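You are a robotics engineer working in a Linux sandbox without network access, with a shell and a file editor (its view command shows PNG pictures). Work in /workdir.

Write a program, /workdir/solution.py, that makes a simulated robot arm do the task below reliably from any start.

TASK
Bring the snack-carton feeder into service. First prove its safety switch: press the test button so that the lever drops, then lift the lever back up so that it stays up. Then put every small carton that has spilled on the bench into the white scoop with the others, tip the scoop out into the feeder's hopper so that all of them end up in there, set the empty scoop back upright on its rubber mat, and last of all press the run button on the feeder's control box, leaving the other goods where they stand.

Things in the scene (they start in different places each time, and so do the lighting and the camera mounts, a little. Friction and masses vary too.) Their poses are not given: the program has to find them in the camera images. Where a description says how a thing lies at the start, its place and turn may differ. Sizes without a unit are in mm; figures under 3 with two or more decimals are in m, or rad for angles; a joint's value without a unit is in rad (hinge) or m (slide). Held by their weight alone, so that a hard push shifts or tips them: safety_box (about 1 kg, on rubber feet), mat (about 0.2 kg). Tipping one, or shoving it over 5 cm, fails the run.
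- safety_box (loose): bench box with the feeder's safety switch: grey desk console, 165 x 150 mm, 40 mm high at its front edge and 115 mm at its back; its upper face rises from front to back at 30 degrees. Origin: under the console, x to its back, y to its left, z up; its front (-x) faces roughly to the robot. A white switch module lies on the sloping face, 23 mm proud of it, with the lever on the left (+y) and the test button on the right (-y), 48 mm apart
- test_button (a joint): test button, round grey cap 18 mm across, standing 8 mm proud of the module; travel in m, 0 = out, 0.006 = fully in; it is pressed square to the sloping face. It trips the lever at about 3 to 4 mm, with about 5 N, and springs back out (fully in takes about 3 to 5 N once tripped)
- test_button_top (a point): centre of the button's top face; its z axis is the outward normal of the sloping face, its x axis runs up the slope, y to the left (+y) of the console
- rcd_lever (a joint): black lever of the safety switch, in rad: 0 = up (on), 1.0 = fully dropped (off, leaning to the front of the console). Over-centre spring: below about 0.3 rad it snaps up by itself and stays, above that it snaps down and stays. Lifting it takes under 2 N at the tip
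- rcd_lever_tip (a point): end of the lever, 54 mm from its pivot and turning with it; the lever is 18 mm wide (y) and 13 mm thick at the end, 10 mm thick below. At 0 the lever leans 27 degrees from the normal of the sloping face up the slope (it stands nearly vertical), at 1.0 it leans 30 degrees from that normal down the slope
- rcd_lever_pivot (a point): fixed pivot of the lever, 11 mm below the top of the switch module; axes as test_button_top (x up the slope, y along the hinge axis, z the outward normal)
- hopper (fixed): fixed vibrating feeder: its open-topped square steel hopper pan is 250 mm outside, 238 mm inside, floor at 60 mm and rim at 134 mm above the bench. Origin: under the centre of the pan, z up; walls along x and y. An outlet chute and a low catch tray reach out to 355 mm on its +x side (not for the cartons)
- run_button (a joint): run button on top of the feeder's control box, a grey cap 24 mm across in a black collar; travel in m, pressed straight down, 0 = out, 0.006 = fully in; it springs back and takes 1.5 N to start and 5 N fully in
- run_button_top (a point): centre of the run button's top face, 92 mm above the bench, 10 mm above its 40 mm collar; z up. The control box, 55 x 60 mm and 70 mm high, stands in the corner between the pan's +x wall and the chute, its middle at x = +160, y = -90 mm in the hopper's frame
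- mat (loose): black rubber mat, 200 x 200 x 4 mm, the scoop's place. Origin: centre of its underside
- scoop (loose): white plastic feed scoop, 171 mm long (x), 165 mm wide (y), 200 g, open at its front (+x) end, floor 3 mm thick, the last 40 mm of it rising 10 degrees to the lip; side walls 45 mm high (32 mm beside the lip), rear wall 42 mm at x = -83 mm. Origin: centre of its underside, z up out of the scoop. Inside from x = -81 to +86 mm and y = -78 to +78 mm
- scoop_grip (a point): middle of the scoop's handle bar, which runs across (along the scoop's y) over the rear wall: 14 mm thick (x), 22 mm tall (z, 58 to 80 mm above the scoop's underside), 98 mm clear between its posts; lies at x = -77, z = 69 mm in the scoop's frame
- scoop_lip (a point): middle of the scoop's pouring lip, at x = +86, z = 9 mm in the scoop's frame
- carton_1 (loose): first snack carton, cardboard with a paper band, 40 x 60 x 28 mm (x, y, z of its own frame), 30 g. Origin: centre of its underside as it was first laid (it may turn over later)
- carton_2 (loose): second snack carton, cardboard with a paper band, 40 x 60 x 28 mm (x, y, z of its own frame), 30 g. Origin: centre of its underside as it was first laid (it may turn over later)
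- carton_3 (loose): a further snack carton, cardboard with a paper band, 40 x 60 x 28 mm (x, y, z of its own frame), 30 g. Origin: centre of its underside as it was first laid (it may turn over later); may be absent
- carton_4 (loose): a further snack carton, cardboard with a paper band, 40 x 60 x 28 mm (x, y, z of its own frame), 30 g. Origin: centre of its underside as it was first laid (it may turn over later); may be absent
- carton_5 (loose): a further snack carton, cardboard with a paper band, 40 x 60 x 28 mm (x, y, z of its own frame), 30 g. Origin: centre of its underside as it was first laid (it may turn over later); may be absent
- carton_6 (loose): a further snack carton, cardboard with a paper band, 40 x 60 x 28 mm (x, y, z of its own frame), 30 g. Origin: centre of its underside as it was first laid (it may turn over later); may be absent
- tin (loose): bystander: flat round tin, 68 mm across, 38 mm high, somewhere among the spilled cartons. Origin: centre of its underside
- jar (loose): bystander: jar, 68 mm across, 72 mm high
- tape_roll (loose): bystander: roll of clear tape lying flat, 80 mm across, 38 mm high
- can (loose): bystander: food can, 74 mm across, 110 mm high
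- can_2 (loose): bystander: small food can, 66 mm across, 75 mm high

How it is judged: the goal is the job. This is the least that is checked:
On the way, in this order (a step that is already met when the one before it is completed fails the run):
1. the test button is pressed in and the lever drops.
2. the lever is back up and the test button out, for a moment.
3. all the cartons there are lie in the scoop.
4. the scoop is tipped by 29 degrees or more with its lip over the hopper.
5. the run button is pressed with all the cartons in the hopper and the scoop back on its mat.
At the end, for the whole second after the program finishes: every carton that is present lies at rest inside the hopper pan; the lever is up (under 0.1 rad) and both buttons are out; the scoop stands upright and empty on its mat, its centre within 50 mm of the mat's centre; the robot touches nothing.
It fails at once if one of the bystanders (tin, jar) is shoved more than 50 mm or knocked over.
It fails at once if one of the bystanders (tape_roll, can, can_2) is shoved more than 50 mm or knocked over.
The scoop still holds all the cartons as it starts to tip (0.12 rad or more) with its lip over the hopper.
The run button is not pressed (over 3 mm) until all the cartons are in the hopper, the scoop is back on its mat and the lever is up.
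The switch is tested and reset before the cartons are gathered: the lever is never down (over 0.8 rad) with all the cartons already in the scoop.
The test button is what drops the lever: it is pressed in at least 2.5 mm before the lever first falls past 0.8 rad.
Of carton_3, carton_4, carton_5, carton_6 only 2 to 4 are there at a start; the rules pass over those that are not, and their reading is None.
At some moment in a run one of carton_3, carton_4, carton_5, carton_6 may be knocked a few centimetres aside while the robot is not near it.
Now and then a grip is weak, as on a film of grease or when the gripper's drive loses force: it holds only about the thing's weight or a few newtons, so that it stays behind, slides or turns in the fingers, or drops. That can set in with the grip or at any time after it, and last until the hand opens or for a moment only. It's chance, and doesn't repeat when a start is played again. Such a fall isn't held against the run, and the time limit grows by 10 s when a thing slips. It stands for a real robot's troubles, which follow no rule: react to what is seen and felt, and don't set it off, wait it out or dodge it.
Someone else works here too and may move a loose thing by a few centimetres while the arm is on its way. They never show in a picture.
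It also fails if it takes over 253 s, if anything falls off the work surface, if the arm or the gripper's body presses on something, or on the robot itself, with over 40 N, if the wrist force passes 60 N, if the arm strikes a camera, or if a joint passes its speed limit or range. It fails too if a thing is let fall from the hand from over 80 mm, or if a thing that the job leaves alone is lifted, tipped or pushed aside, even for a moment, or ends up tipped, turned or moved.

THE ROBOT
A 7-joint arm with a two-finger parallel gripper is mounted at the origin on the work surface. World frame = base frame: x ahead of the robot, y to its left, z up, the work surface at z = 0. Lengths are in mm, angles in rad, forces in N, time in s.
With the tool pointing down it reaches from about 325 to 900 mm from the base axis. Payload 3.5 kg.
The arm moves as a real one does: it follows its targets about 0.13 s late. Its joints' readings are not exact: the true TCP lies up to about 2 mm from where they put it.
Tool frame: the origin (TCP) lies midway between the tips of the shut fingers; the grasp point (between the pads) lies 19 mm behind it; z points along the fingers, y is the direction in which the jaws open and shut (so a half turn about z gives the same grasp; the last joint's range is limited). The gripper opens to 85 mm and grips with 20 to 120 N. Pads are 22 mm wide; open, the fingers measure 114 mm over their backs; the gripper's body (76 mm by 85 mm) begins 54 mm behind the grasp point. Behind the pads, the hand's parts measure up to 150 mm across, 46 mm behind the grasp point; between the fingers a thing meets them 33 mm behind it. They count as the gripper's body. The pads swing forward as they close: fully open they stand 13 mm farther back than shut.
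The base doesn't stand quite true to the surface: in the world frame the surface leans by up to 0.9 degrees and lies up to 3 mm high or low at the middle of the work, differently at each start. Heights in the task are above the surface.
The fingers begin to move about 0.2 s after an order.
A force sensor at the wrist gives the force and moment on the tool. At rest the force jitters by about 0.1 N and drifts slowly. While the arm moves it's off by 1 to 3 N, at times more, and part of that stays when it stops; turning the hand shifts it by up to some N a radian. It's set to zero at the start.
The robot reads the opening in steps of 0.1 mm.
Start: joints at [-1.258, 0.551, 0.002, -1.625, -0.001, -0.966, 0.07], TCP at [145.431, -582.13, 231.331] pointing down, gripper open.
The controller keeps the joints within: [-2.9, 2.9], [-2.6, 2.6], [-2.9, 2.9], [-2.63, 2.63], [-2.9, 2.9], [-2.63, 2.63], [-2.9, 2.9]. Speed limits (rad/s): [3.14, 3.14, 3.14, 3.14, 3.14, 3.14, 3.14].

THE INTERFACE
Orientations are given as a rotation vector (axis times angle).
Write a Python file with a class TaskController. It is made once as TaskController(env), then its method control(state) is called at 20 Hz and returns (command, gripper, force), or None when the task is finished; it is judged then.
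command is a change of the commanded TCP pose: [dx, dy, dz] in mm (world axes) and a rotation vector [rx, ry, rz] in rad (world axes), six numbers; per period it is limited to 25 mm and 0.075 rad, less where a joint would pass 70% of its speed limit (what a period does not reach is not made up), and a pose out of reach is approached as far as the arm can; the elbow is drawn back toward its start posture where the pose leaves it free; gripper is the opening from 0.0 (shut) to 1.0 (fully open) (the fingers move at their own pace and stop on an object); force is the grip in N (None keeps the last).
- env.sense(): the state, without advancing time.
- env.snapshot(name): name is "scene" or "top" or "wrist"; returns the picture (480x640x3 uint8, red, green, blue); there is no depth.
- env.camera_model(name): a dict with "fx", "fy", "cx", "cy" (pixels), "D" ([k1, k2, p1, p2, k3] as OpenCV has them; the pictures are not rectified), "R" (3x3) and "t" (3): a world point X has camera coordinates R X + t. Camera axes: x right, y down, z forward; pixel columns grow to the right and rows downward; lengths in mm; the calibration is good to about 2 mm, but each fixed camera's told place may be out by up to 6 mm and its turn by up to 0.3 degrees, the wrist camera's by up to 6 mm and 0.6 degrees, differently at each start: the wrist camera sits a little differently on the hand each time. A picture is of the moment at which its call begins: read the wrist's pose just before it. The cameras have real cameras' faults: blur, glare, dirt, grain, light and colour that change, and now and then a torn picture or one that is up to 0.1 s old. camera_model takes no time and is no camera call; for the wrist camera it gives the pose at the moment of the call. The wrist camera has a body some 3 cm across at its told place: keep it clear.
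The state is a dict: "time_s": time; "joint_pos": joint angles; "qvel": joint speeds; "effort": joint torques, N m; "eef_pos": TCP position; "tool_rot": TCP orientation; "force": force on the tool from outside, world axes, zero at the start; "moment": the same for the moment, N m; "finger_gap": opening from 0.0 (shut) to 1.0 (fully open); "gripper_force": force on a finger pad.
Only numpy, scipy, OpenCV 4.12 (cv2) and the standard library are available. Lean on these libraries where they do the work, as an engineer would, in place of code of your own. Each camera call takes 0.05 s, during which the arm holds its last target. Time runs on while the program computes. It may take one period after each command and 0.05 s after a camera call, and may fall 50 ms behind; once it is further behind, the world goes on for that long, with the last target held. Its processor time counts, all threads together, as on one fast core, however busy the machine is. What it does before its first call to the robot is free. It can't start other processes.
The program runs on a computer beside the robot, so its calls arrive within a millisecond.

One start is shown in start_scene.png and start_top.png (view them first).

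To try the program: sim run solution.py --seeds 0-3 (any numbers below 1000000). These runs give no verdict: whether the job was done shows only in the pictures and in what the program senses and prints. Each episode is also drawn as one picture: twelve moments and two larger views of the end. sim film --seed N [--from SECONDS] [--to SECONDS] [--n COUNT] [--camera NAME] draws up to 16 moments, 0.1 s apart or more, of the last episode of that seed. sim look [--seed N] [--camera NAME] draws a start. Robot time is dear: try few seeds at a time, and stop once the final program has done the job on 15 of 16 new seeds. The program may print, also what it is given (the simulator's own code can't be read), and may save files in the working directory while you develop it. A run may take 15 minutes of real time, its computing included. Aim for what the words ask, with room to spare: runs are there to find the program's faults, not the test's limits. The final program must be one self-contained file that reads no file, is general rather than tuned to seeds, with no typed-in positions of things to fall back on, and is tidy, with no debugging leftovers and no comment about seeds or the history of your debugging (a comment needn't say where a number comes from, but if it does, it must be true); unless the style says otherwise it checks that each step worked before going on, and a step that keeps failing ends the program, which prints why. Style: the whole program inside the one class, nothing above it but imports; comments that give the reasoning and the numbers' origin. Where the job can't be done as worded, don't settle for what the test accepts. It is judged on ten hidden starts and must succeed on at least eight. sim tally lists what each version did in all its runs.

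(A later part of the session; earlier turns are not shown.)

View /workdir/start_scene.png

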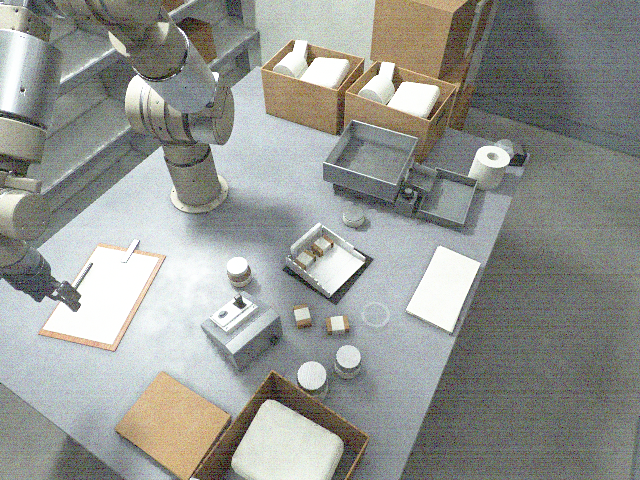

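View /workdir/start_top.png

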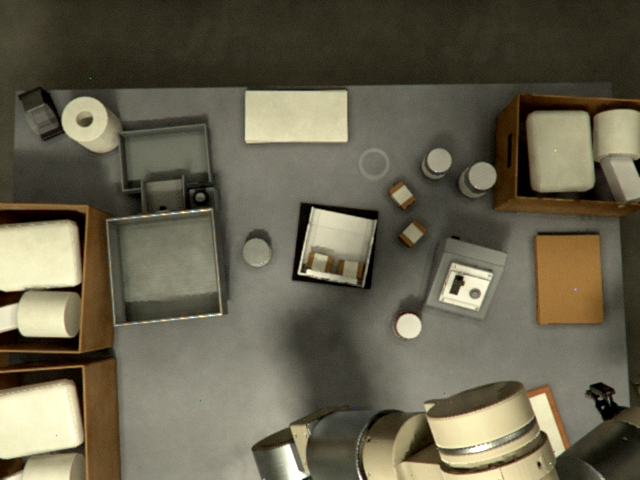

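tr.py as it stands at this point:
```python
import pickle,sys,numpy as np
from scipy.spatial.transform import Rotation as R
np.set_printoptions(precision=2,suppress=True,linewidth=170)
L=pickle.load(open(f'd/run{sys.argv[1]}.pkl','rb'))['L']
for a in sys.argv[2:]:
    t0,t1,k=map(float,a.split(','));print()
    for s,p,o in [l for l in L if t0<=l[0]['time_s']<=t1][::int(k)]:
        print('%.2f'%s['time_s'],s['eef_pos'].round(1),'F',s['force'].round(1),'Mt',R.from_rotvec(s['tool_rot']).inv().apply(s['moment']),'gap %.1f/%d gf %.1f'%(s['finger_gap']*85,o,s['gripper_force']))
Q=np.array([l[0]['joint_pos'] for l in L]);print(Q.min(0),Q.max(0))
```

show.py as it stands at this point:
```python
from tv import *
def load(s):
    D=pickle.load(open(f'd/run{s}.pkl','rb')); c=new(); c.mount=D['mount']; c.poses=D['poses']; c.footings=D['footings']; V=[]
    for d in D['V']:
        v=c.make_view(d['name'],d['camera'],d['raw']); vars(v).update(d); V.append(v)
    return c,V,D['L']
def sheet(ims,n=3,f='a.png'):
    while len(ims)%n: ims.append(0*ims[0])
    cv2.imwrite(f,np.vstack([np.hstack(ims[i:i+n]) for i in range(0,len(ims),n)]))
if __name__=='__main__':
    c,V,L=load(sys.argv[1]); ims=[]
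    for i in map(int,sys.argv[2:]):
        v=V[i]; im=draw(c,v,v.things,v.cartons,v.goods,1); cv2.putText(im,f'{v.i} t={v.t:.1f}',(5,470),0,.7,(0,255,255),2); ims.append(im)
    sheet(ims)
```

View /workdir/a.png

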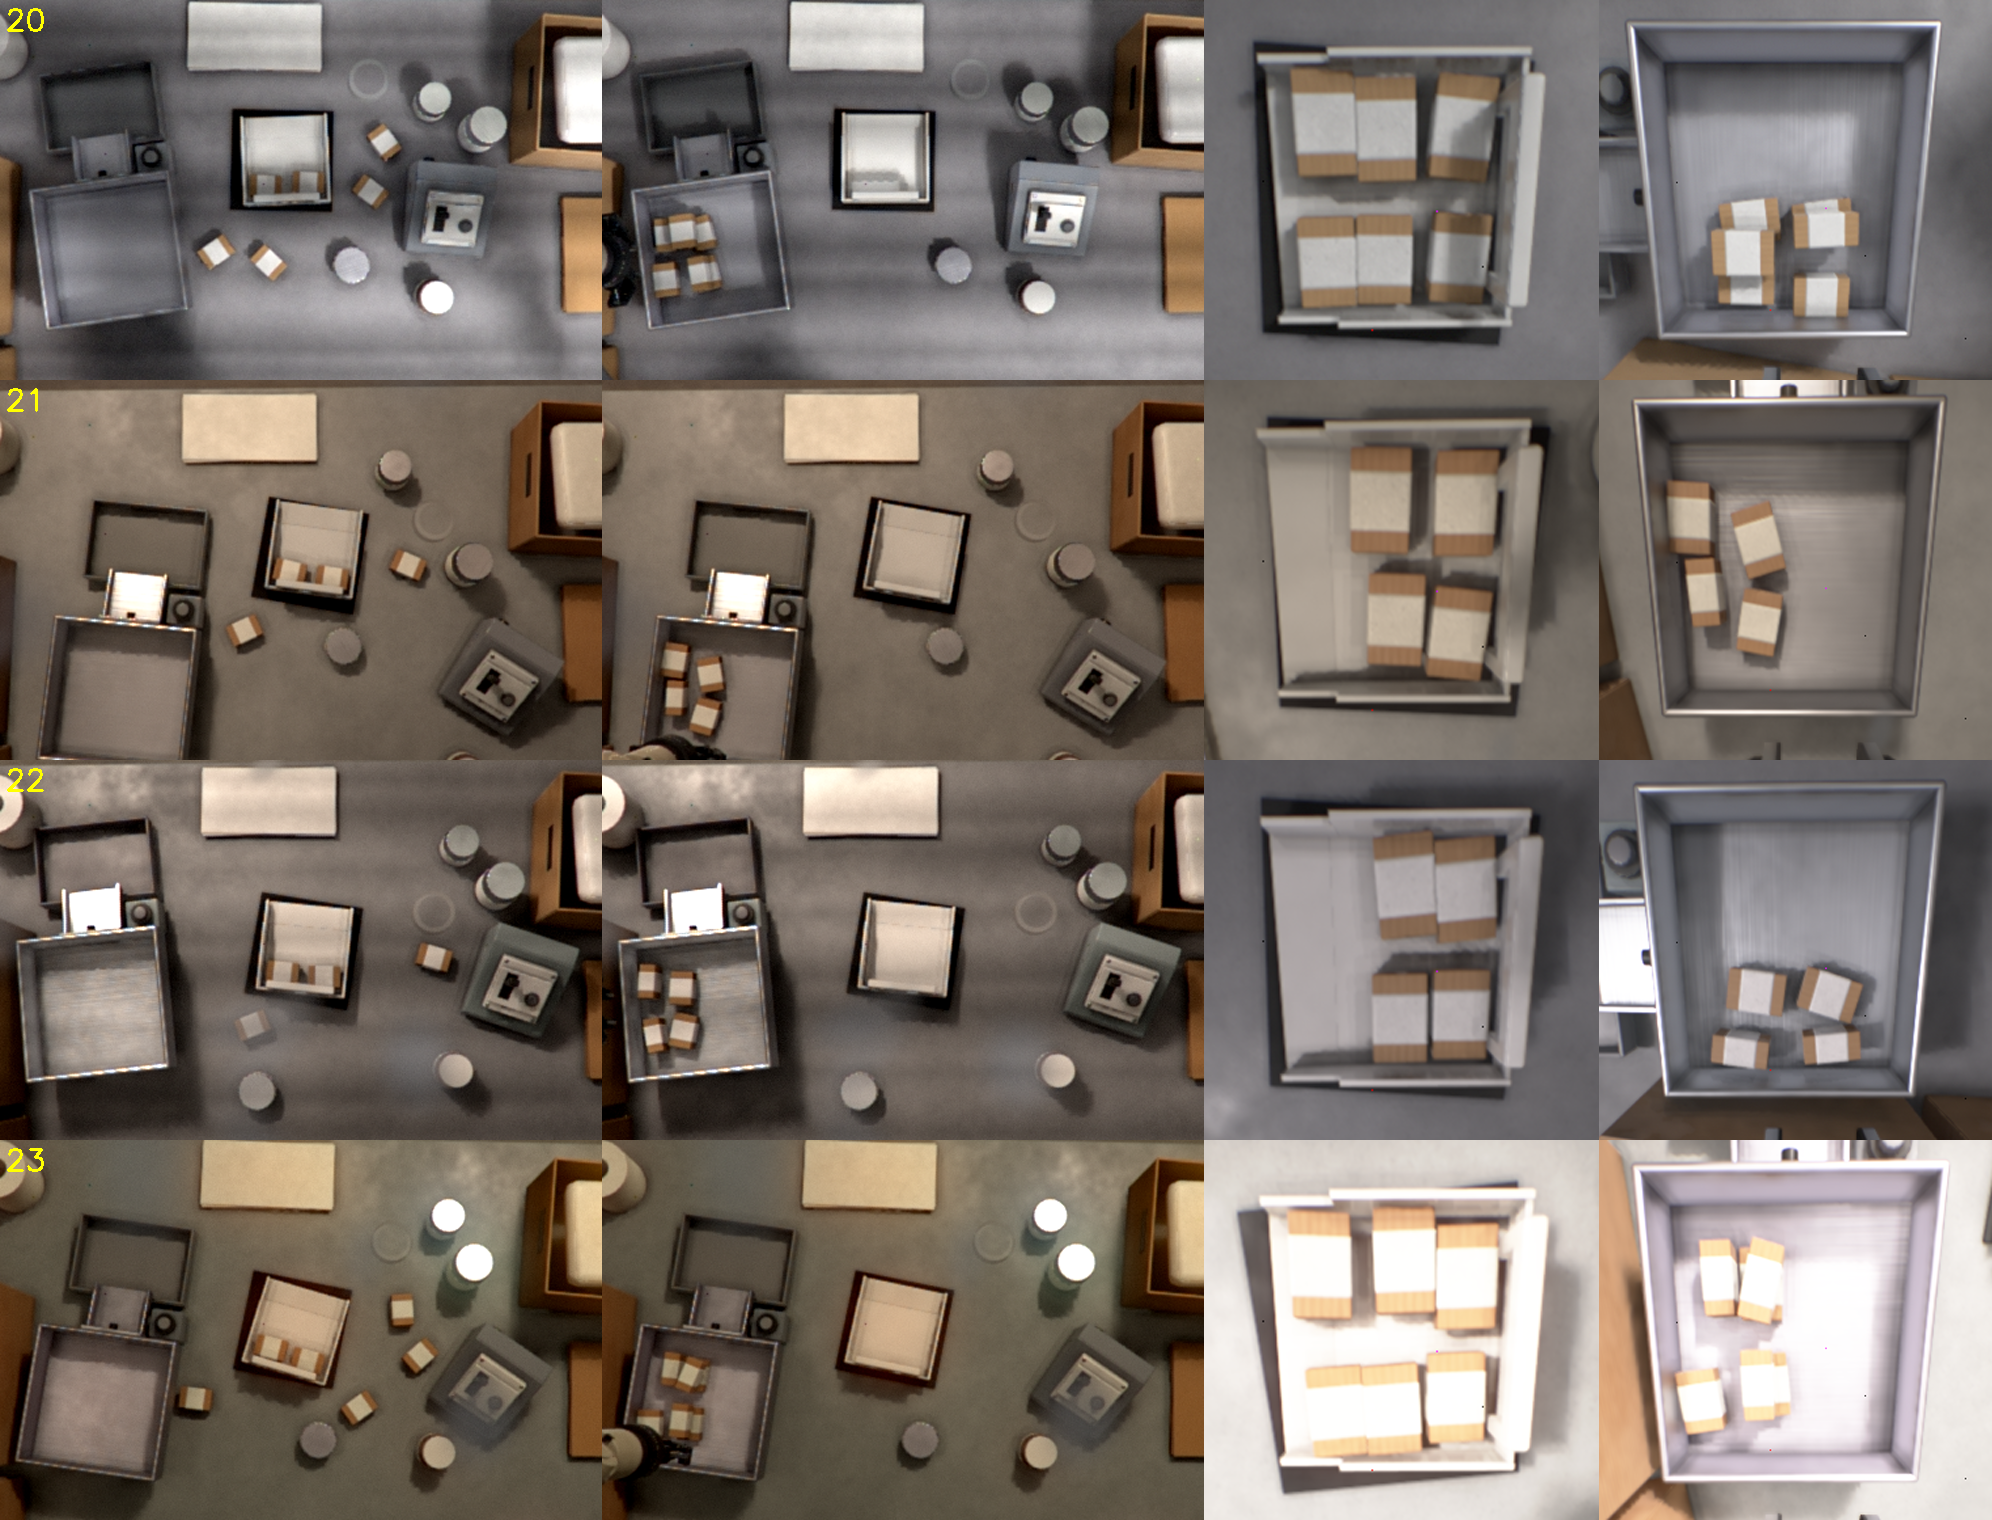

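```bash
cd /workdir; cat d/run25.txt; grep -E "cartons wrist|place|feel \[" d/run24.txt | cut -c1-230; python3 tr.py 24 100.5,101.6,2; python3 - <<'E'
from show import *
ims=[]
c,V,L=load(25)
for i in (2,5,6): v=V[i]; ims.append(draw(c,v,(),v.cartons,v.goods,2)[60:540,320:960])
c,V,L=load(24)
W=[v for v in V if v.name=='wrist' and v.t>50 and (v.things or v.t>158)]
ims+=[draw(c,v,v.things,v.cartons,v.goods,2)[40:520,320:960] for v in W[-9:]];print([v.i for v in W[-9:]])
sheet(ims)
E
```

View /workdir/a.png

```text
  0.0   search console [0, 1] [ 376.   -396.      0.     -0.44] 0.69
  0.0   search scoop [0, 1] [612.   -96.     0.    -0.14] 0.79
  0.0   search hopper [0, 1] [480.  316.    0.    0.1] 0.35
  5.2   fit console [2] [ 378.77 -389.11    1.32] [-21.09   0.4    0.03] share 0.90
  7.6   fit console [3] [ 372.76 -387.05    2.24] [-21.51   0.21  -0.04] share 0.83
 10.4   fit console [4] [ 368.45 -393.55    3.21] [-21.33   0.84   0.03] share 0.81
 10.4   fit console [2, 3, 4] [ 372.96 -391.83    1.6 ] [-21.38   1.01  -0.05] share 0.81 [-3.48  3.66  0.84  0.08 -0.16 -0.05]
 12.0   fit console [5] [ 372.41 -391.79    1.61] [-21.3    1.    -0.05] share 0.90
 17.0   feel [-3.08  1.21  5.25] maxF 12.3
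 18.6   fit console [6] [ 372.32 -391.87    1.65] [-21.35   1.    -0.04] share 0.85
 23.0   feel [-3.22  1.28  5.11] maxF 11.6
 24.7   fit console [7] [ 372.21 -391.71    1.65] [-21.33   1.    -0.04] share 0.82
 29.2   feel [-3.24  1.23  4.9 ] maxF 13.6
 30.9   fit console [8] [ 372.11 -391.68    1.64] [-21.27   1.    -0.03] share 0.82
 30.9   SAY giving up: the test button does not drop the lever 16.0   feel [-3.06  1.32  4.85] maxF 14.4
 43.0   cartons wrist 16 z-2.1 ['515,-152,21d h28:0.80', '557,-78,3d h60:0.64', '600,-86,0d h60:0.67', '653,-68,168d h28:0.60']
 43.0   cartons wrist 17 z-2.1 ['514,-154,20d h28:0.77', '612,-64,165d h28:0.63', '660,-79,138d h40:0.62', '526,-79,0d h60:0.61', '580,-60,148d h40:0.61']
 43.0   cartons wrist 16 z-2.1 ['515,-152,21d h28:0.79', '618,-61,167d h28:0.58', '566,-106,168d h28:0.57', '665,-74,147d h28:0.58', '521,-96,163d h28:0.57']
 43.0   cartons wrist 17 z-2.1 ['514,-152,20d h28:0.77', '612,-64,165d h28:0.63', '660,-79,138d h40:0.62', '576,-58,160d h40:0.60']
 47.0   cartons wrist 18 z-2.1 []
 47.0   cartons wrist 18 z-2.1 ['518,-156,21d h40:0.64']
 53.7   cartons wrist 19 z8.9 ['550,-19,167d h28:0.89', '577,56,163d h40:0.62']
 53.7   place [ -4.77 -41.66  34.12]
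 63.4   cartons wrist 20 z-2.5 ['612,-348,120d h28:0.87']
 63.4   cartons wrist 21 z-2.5 ['614,-350,118d h28:0.83']
 63.4   cartons wrist 20 z-2.5 ['612,-348,120d h28:0.87', '788,-405,42d h40:0.62', '772,-372,73d h28:0.62', '646,-420,2d h28:0.58', '752,-428,0d h28:0.57']
 63.4   cartons wrist 21 z-2.5 ['614,-350,118d h28:0.82', '794,-408,53d h28:0.60', '773,-394,55d h40:0.60']
 66.8   cartons wrist 22 z-2.5 []
 66.8   cartons wrist 22 z-2.5 ['612,-350,118d h28:0.65']
 74.5   cartons wrist 23 z9.1 ['600,-30,-3d h28:0.93', '549,-19,167d h28:0.88']
 74.5   place [-10.88  28.81  19.86]
 78.1   feel [ 2.41  0.56 23.53] maxF 10.6
 82.5   cartons wrist 24 z-1.3 ['558,-75,0d h60:0.62', '602,-84,3d h60:0.61', '653,-70,168d h28:0.61']
 82.5   cartons wrist 25 z-1.3 ['617,-111,167d h28:0.60', '527,-56,73d h60:0.62', '574,-100,167d h28:0.61']
 82.5   cartons wrist 24 z-1.3 ['604,-108,160d h28:0.58', '656,-72,-5d h28:0.61', '566,-100,0d h28:0.57', '521,-90,162d h40:0.56']
 82.5   cartons wrist 25 z-1.3 ['617,-111,167d h28:0.60', '572,-102,162d h28:0.60', '533,-92,168d h28:0.61']
 90.8   cartons wrist 29 z-0.7 ['352,348,96d h28:0.72', '340,447,98d h28:0.71', '359,291,96d h28:0.71', '330,429,122d h28:0.62']
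 95.1   cartons wrist 30 z9.4 ['600,-30,-3d h28:0.82', '552,-21,165d h28:0.78']
104.0   feel [ 5.9  -1.83 20.03] maxF 11.3
107.2   cartons wrist 31 z9.6 ['564,-22,-7d h28:0.75', '615,-24,0d h40:0.69']
116.8   cartons wrist 35 z-1.0 ['547,20,78d h28:0.66', '536,-28,77d h28:0.61', '559,-74,0d h60:0.58', '650,-118,172d h28:0.61', '606,-109,-9d h40:0.58', '546,-56,115d h40:0.57']
116.8   cartons wrist 36 z-1.0 ['622,-112,170d h28:0.60', '580,-103,-9d h28:0.61', '536,-92,172d h28:0.61', '660,-120,168d h40:0.57']
116.8   cartons wrist 35 z-1.0 ['547,20,78d h28:0.66', '536,-28,77d h28:0.61', '622,-112,-7d h28:0.59', '578,-103,-2d h28:0.60', '541,-44,168d h28:0.60']
116.8   cartons wrist 36 z-1.0 ['622,-112,170d h28:0.60', '580,-103,-9d h28:0.61', '536,-92,172d h28:0.61', '660,-120,168d h40:0.57']
125.4   cartons wrist 40 z-0.7 ['542,24,77d h28:0.77', '348,370,98d h28:0.71', '341,430,98d h28:0.72', '356,312,96d h28:0.71', '626,-426,-3d h60:0.69', '557,88,80d h28:0.68', '532,-28,75d h28:0.68', '581,-105,168d h28:0.62', '526,
130.0   cartons wrist 41 z9.7 ['564,-23,-5d h28:0.76', '612,-27,2d h28:0.71']
150.0   feel [ 0.45 -0.38  7.98] maxF 7.7
153.2   cartons wrist 44 z9.1 []
159.2   cartons wrist 48 z61.0 ['394,466,0d h28:0.63', '514,356,13d h28:0.63', '445,332,10d h28:0.60']
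166.9   feel [-0.01  0.02 10.81] maxF 12.3

100.51 [533.4  25.4  54.8] F [ 1.2  0.8 -2.4] Mt [-0.11 -0.02  0.01] gap 12.1/0 gf 117.0
100.61 [533.3  25.3  54.7] F [0.1 1.2 3.9] Mt [-0.23 -0.11 -0.03] gap 12.1/0 gf 117.9
100.71 [533.4  25.3  54.7] F [ 1.6  0.8 -2.3] Mt [ 0.01 -0.04 -0.01] gap 13.0/0 gf 62.4
100.81 [533.1  25.1  55. ] F [ 0.4  0.5 -2.1] Mt [-0.   -0.   -0.04] gap 13.7/0 gf 12.7
100.91 [533.1  25.1  58.1] F [ 0.7  0.2 -1.4] Mt [ 0.07  0.01 -0.03] gap 13.7/0 gf 11.3
101.01 [534.5  24.8  64.5] F [-2.3  0.4 -1.5] Mt [-0.43  0.01  0.01] gap 13.7/0 gf 9.2
101.11 [541.9  23.7  74.4] F [ 0.8 -0.3 -3.3] Mt [-0.12  0.04  0.02] gap 10.9/0 gf 119.4
101.21 [546.4  22.8  81.3] F [ 1.1  0.4 -2.4] Mt [-0.04  0.03  0.01] gap 10.9/0 gf 119.4
101.31 [545.2  22.3  81.8] F [-0.4  0.3 -3.4] Mt [-0.21  0.07  0.02] gap 10.9/0 gf 119.4
101.41 [545.2  21.9  81.9] F [ 0.4  0.2 -3.3] Mt [-0.13  0.05  0.03] gap 10.9/0 gf 119.4
101.51 [545.   21.6  81.7] F [ 0.2  0.1 -3.5] Mt [-0.18  0.05  0.03] gap 10.9/0 gf 119.3
[-1.26  0.04 -0.47 -2.21 -0.6  -1.65 -2.01] [ 0.99  0.91  0.28 -1.04  0.35 -0.36  2.41]
[20, 23, 30, 31, 41, 44, 48, 49, 50]
```

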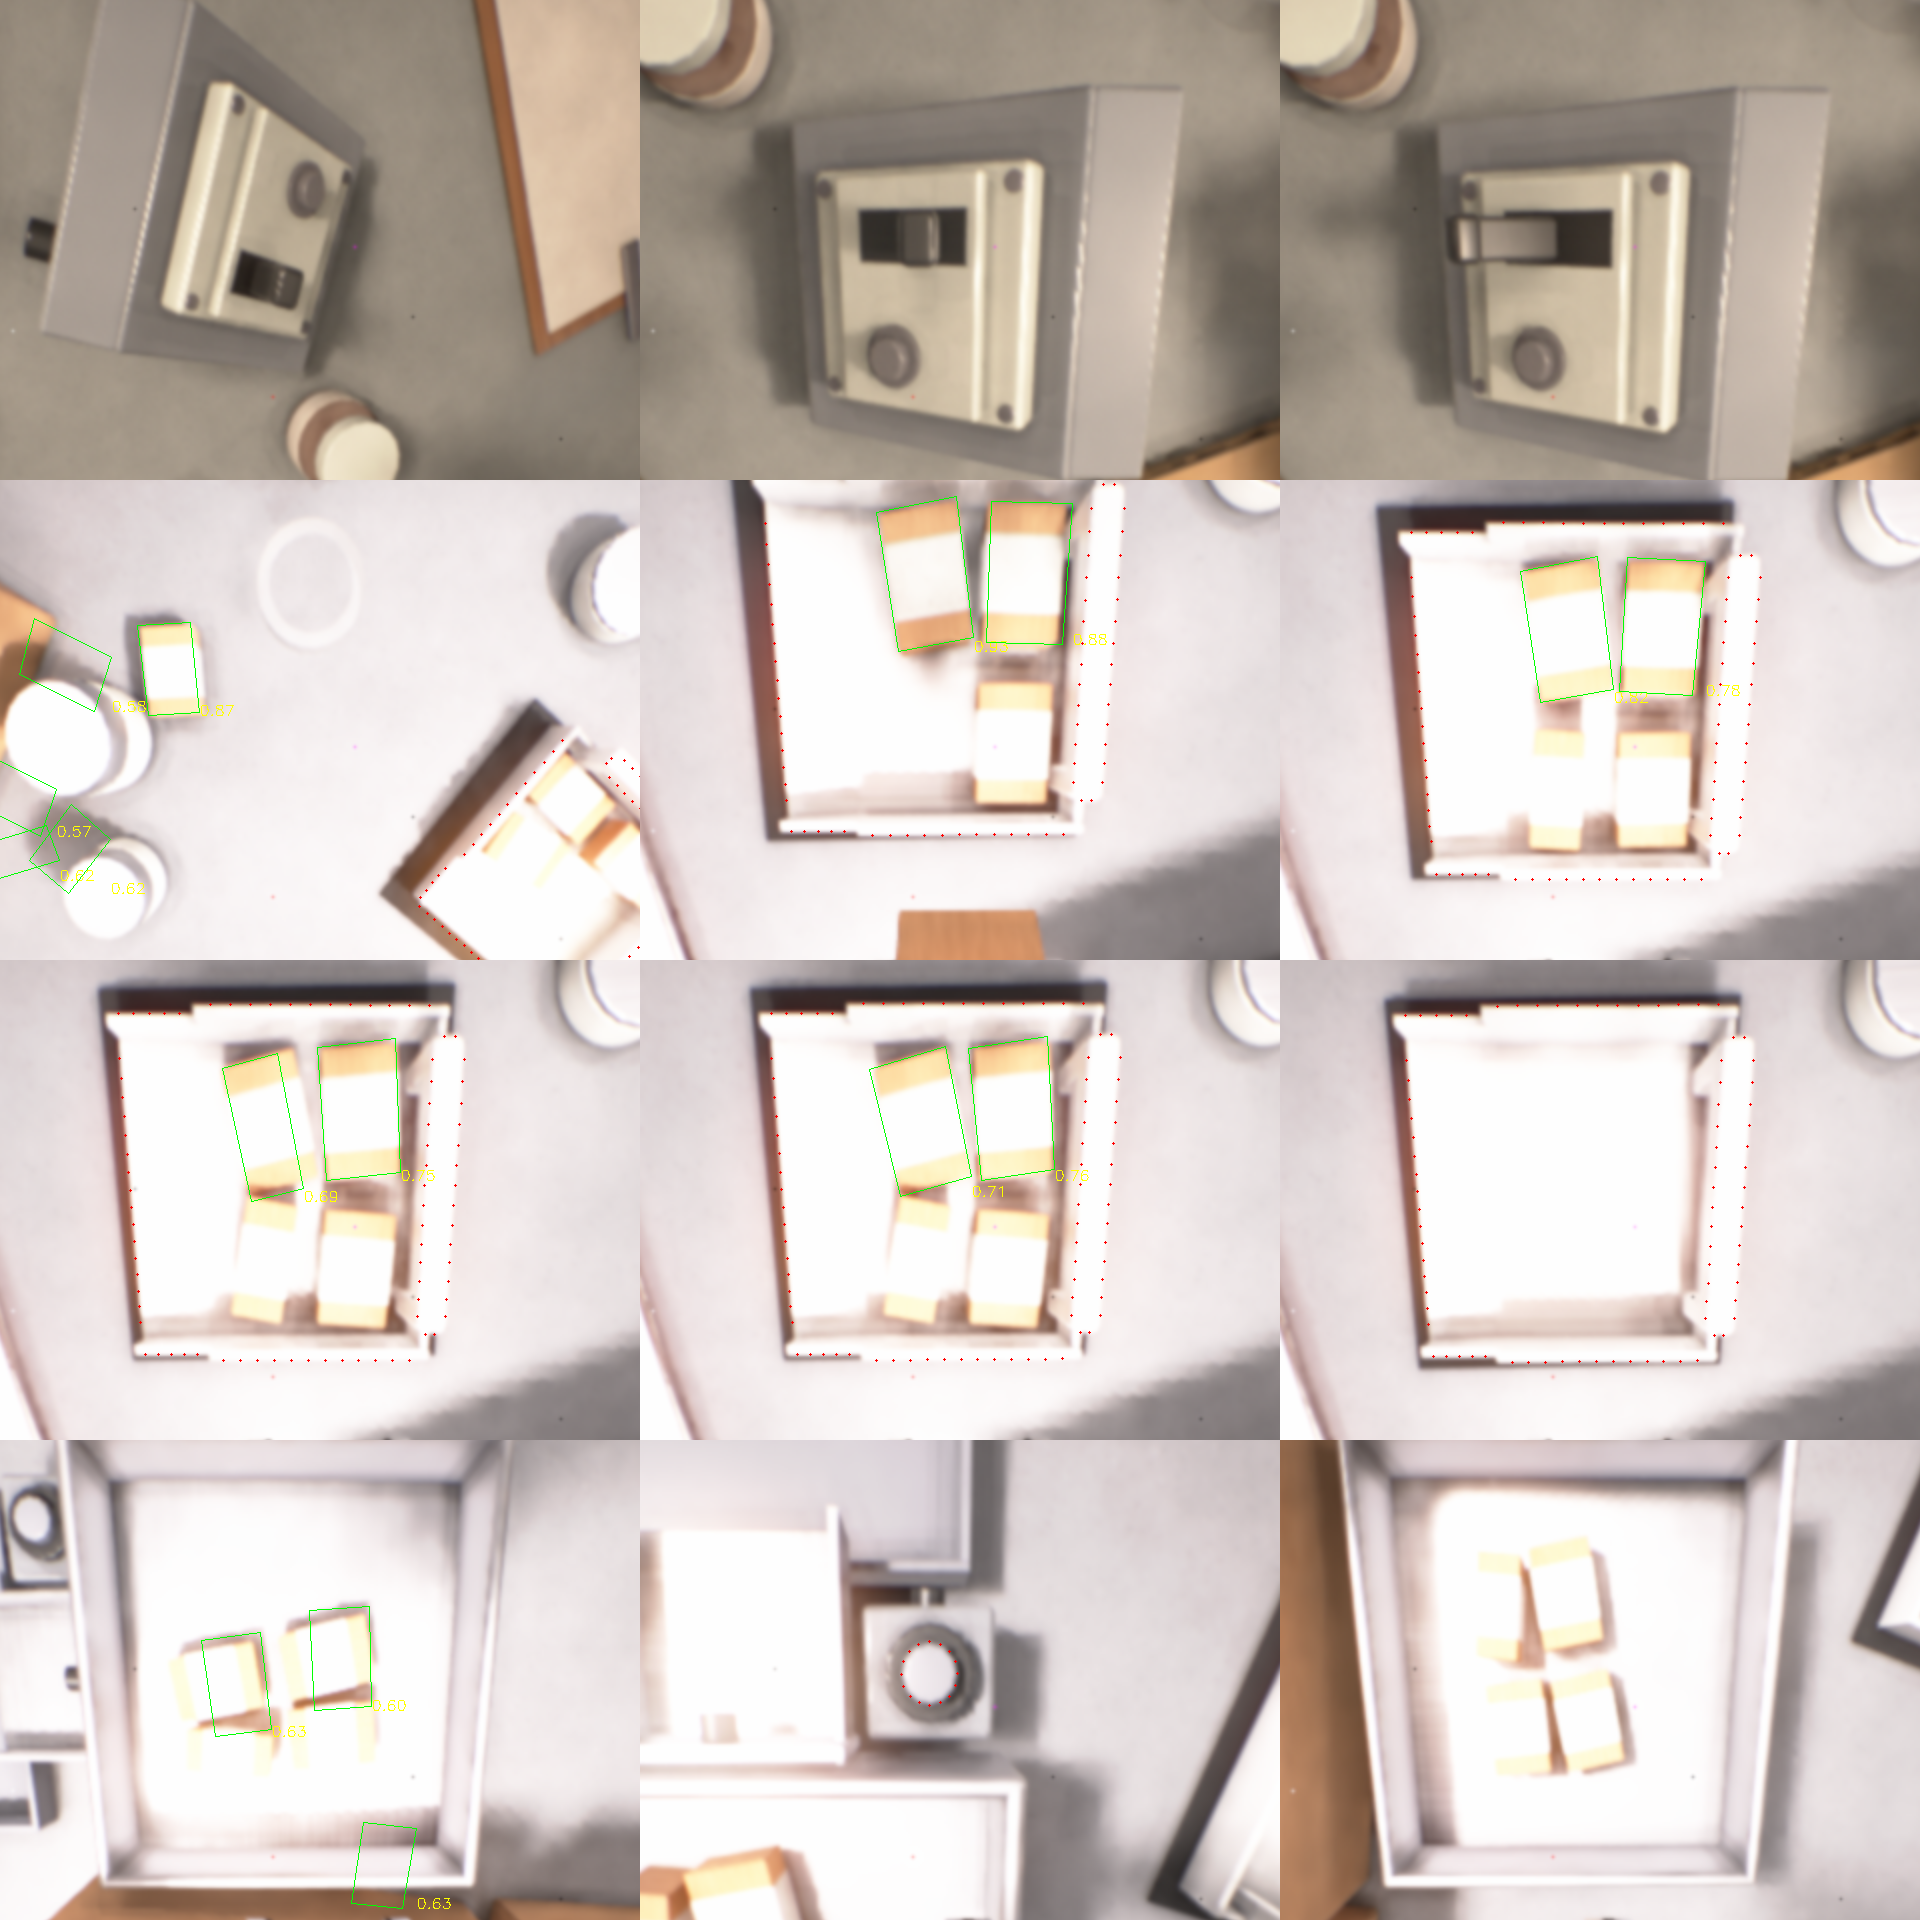

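```bash
cd /workdir; cat > reg.py <<'E'
from show import *
from multiprocessing import Pool
cv2.setNumThreads(1)
def mk(kg,damp):
    def cardboard(self, view, grid, z, cell, faintest):
        plan, seen = self.plan_view(view, view.image, grid, z)
        plan=cv2.GaussianBlur(plan,(0,0),.7)
        level=plan[...,0]+plan[...,2]; level=(1-damp)*level+damp*np.median(level[seen])+20
        ch=[]
        for k in (0,1):
            o=(plan[...,k]-plan[...,2])/(plan[...,k]+plan[...,2]+20)
            co = cv2.resize(o, None, fx=cell / 6, fy=cell / 6, interpolation=cv2.INTER_AREA)
            t = cv2.medianBlur(np.clip(co * 300 + 100, 0, 255).astype(np.uint8), 25)
            t = cv2.resize((t.astype(np.float32) - 99.5) / 300, seen.shape[::-1])
            ch.append((o-np.minimum(t,np.percentile(t[seen],25)+(.1,.06)[k]))*(plan[...,k]+plan[...,2]+20)/level)
        o=(ch[0] if kg==0 else np.minimum(ch[0],kg*ch[1]) if kg>0 else np.minimum(ch[0],-kg*ch[1]-.5*ch[0]))*seen
        peak = cv2.dilate(cv2.blur(o, (3, 3)), np.ones((int(30 / cell) | 1,) * 2))
        return np.clip((o / np.maximum(peak, faintest) - 0.35) / 0.3, 0, 1).astype('f4')
    return cardboard
VAR=[(0,0),(2.2,0),(2.2,.5),(-3.4,.5),(-3.4,.8)]
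def job(s):
    c,V,L=load(s); out=[]
    S=[v for v in V if v.name=='wrist' and v.things and v.things[0][0]=='scoop' and v.cartons and c.eye(v)[2]<400][-2:]
    B=[v for v in V if v.name!='wrist' and v.cartons][:2]+[v for v in V if v.goods][:1]
    for var in VAR:
        TaskController.cardboard=mk(*var); o=[]
        for v in S:
            p=v.things[0][1];o.append(' '.join('%d'%(100*k.score)+'s'*int(k.size[2]>30) for k in c.find_cartons(v,p[:3]+[0,0,4],110)))
        for v in B:
            a=(np.array([560,0,c.bench_z(np.array([560,0.]))]),(340,600),.62,c.on_bench) if v.name!='wrist' else (np.r_[c.eye(v)[:2],c.bench_z(c.eye(v))],170,.62,c.on_bench,.03)
            o.append(' '.join('%d'%(100*x) for x in sorted([k.score for k in c.find_cartons(v,*a) if c.on_bench(v,k.pose[:3])])[::-1][:5]))
        out.append(f'{s} {var}: '+' | '.join(o))
    return '\n'.join(out)
if __name__=='__main__':
    print('\n'.join(Pool(4).map(job,[24,9,23,22,21,20,12,6,3,1])))
E
OMP_NUM_THREADS=1 python3 reg.py
```

```text
24 (0, 0): 74 68s | 75 70 | 83 83 78 70 67 | 91 | 77
24 (2.2, 0): 83 79 | 83 77 | 83 83 79 70 67 | 91 65 | 83
24 (2.2, 0.5): 88 85 64 65s | 88 82 | 87 86 69 68 67 | 86 67 | 85
24 (-3.4, 0.5): 89 86 69s 67 | 89 83 67s 64 | 87 86 69 68 67 | 86 67 | 85
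24 (-3.4, 0.8): 90 85 72s 71 | 90 84 70s 67 | 90 88 69 68 65 | 82 74 | 85
9 (0, 0): 93 93 92 90 90 | 94 91 91 88 89 | 86 85 71 | 90 89 86 | 71
9 (2.2, 0): 93 92 91 90 89 | 93 91 90 90 88 | 85 84 67 | 89 88 86 | 66
9 (2.2, 0.5): 92 92 91 86s 87 | 94 91 90 88 86 | 87 84 68 | 89 86 86 | 66
9 (-3.4, 0.5): 92 92 91 87s 87 | 94 91 90 88 86 | 87 84 66 | 89 86 86 | 63
9 (-3.4, 0.8): 92 92 92 86s 84 | 94 90 90 87 85 | 87 84 67 | 88 86 84 | 63
23 (0, 0): 88 88 86 86 86 | 89 87 86 83 84 65s 65s | 84 82 80 70 64 | 92 90 90 84 | 90 70
23 (2.2, 0): 91 89 88 88 89 | 90 88 89 88 86 88 | 86 82 81 74 74 | 92 90 90 84 63 | 90 70
23 (2.2, 0.5): 92 90 89 89 91 | 91 89 93 89 88 89 | 88 86 86 76 75 | 91 89 89 83 62 | 91 64
23 (-3.4, 0.5): 92 91 90 92 89 | 91 90 93 89 89 89 | 88 86 86 76 74 | 91 90 89 83 | 91 63
23 (-3.4, 0.8): 92 91 90 92 90 | 91 90 90 93 89 89 | 89 88 87 73 72 | 90 89 87 82 | 91
22 (0, 0): 93 92 93 | 90 92 90 92 | 86 70 69 68 67 | 90 89 | 93 68
22 (2.2, 0): 93 92 93 | 90 92 89 90 | 86 71 65 64 64 | 90 89 | 93 68
22 (2.2, 0.5): 93 92 92 | 92 91 89 91 | 87 72 | 89 89 | 94 65
22 (-3.4, 0.5): 93 92 92 | 92 91 89 91 | 87 72 | 89 89 | 94 64
22 (-3.4, 0.8): 93 92 91 | 92 89 91 89 | 87 | 87 87 | 94 67
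21 (0, 0): 92 92 92 | 93 92 92 92 | 86 84 70 67 65 | 79 75 69 | 93
21 (2.2, 0): 92 92 92 | 92 92 91 91 | 87 84 70 69 64 | 74 72 70 | 93
21 (2.2, 0.5): 94 92 91 | 93 92 92 91 | 89 88 | 74 69 69 | 94
21 (-3.4, 0.5): 94 92 91 | 92 92 91 91 | 89 87 | 72 69 68 | 94
21 (-3.4, 0.8): 94 91 90 | 93 92 91 92 | 90 88 | 71 69 67 | 94
20 (0, 0): 95 94 91 91 90 | 93 93 92 92 90 89 | 88 86 85 85 | 90 90 90 86 | 94 93 65
20 (2.2, 0): 94 93 91 90 90 | 93 93 92 92 90 89 | 88 87 86 85 | 90 90 90 86 | 94 93 63
20 (2.2, 0.5): 94 93 91 91 90 | 92 92 92 92 90 89 | 90 89 89 88 | 90 89 89 84 | 94 94
20 (-3.4, 0.5): 94 93 91 91 90 | 92 92 92 92 91 89 | 90 89 89 88 | 90 89 89 84 | 94 94
20 (-3.4, 0.8): 94 92 91 90 90 | 92 92 91 91 90 89 | 90 90 89 88 | 89 88 86 83 | 95 93
12 (0, 0): 93 93 92 91 | 93 93 93 91 91 | 86 84 83 69 67 | 93 90 88 | 95
12 (2.2, 0): 93 93 92 90 | 92 91 91 91 89 | 85 84 82 71 71 | 93 89 87 | 94
12 (2.2, 0.5): 93 93 93 90 | 93 91 91 90 89 | 88 88 87 | 92 86 84 | 94
12 (-3.4, 0.5): 93 93 93 89 | 93 91 90 89 89 | 88 87 86 67 64 | 92 86 84 | 94
12 (-3.4, 0.8): 93 93 91 89 | 93 91 89 89 88 | 90 89 87 67 65 | 91 84 83 | 93
6 (0, 0): 91 89 89 88 89 | 93 91 91 91 92 78 | 88 87 86 84 66 | 90 89 89 88 74 | 93 88 87 86
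6 (2.2, 0): 90 88 87 87 88 | 92 90 90 90 90 76 | 87 87 87 83 63 | 90 89 88 87 74 | 93 86 85 85
6 (2.2, 0.5): 90 88 88 87 84 | 92 92 90 90 89 78 | 89 88 87 84 65 | 87 86 86 84 73 | 93 85 84 83
6 (-3.4, 0.5): 90 88 88 87 84 | 92 92 90 89 89 78 | 89 88 87 84 65 | 87 86 86 84 73 | 93 85 84 83
6 (-3.4, 0.8): 90 88 88 86 83 | 92 92 90 88 86 79 | 89 88 86 84 65 | 85 84 84 81 71 | 93 84 84 82
3 (0, 0): 93 92 92 91 | 91 91 90 90 88 | 87 85 85 64 | 91 91 90 69 65 | 94
3 (2.2, 0): 92 90 90 90 | 90 90 89 89 87 | 89 85 85 64 | 91 91 90 70 63 | 94
3 (2.2, 0.5): 93 92 89 89 | 91 91 89 88 90 | 89 88 86 67 62 | 90 89 88 69 | 94
3 (-3.4, 0.5): 93 92 89 88 | 91 90 89 88 88 | 89 88 86 70 64 | 90 89 88 69 | 94
3 (-3.4, 0.8): 92 92 89 87 | 91 90 89 89 90 | 90 88 87 64 62 | 87 86 85 69 | 93
1 (0, 0): 92 94 91 91 | 94 93 92 90 92 | 88 88 84 66 66 | 90 89 88 | 90 89 88
1 (2.2, 0): 91 94 90 89 | 92 91 91 91 90 | 88 88 84 66 66 | 90 88 87 | 90 88 87
1 (2.2, 0.5): 93 89 88 89 | 92 91 91 90 89 | 89 89 83 70 67 | 85 83 82 68 64 | 85 83 82 68 64
1 (-3.4, 0.5): 91 88 88 87 | 92 90 90 89 88 | 89 89 83 70 67 | 85 83 82 68 65 | 85 83 82 68 65
1 (-3.4, 0.8): 91 88 86 85 | 92 90 90 89 86 | 89 89 83 71 70 | 82 80 77 66 65 | 82 80 77 66 65
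```

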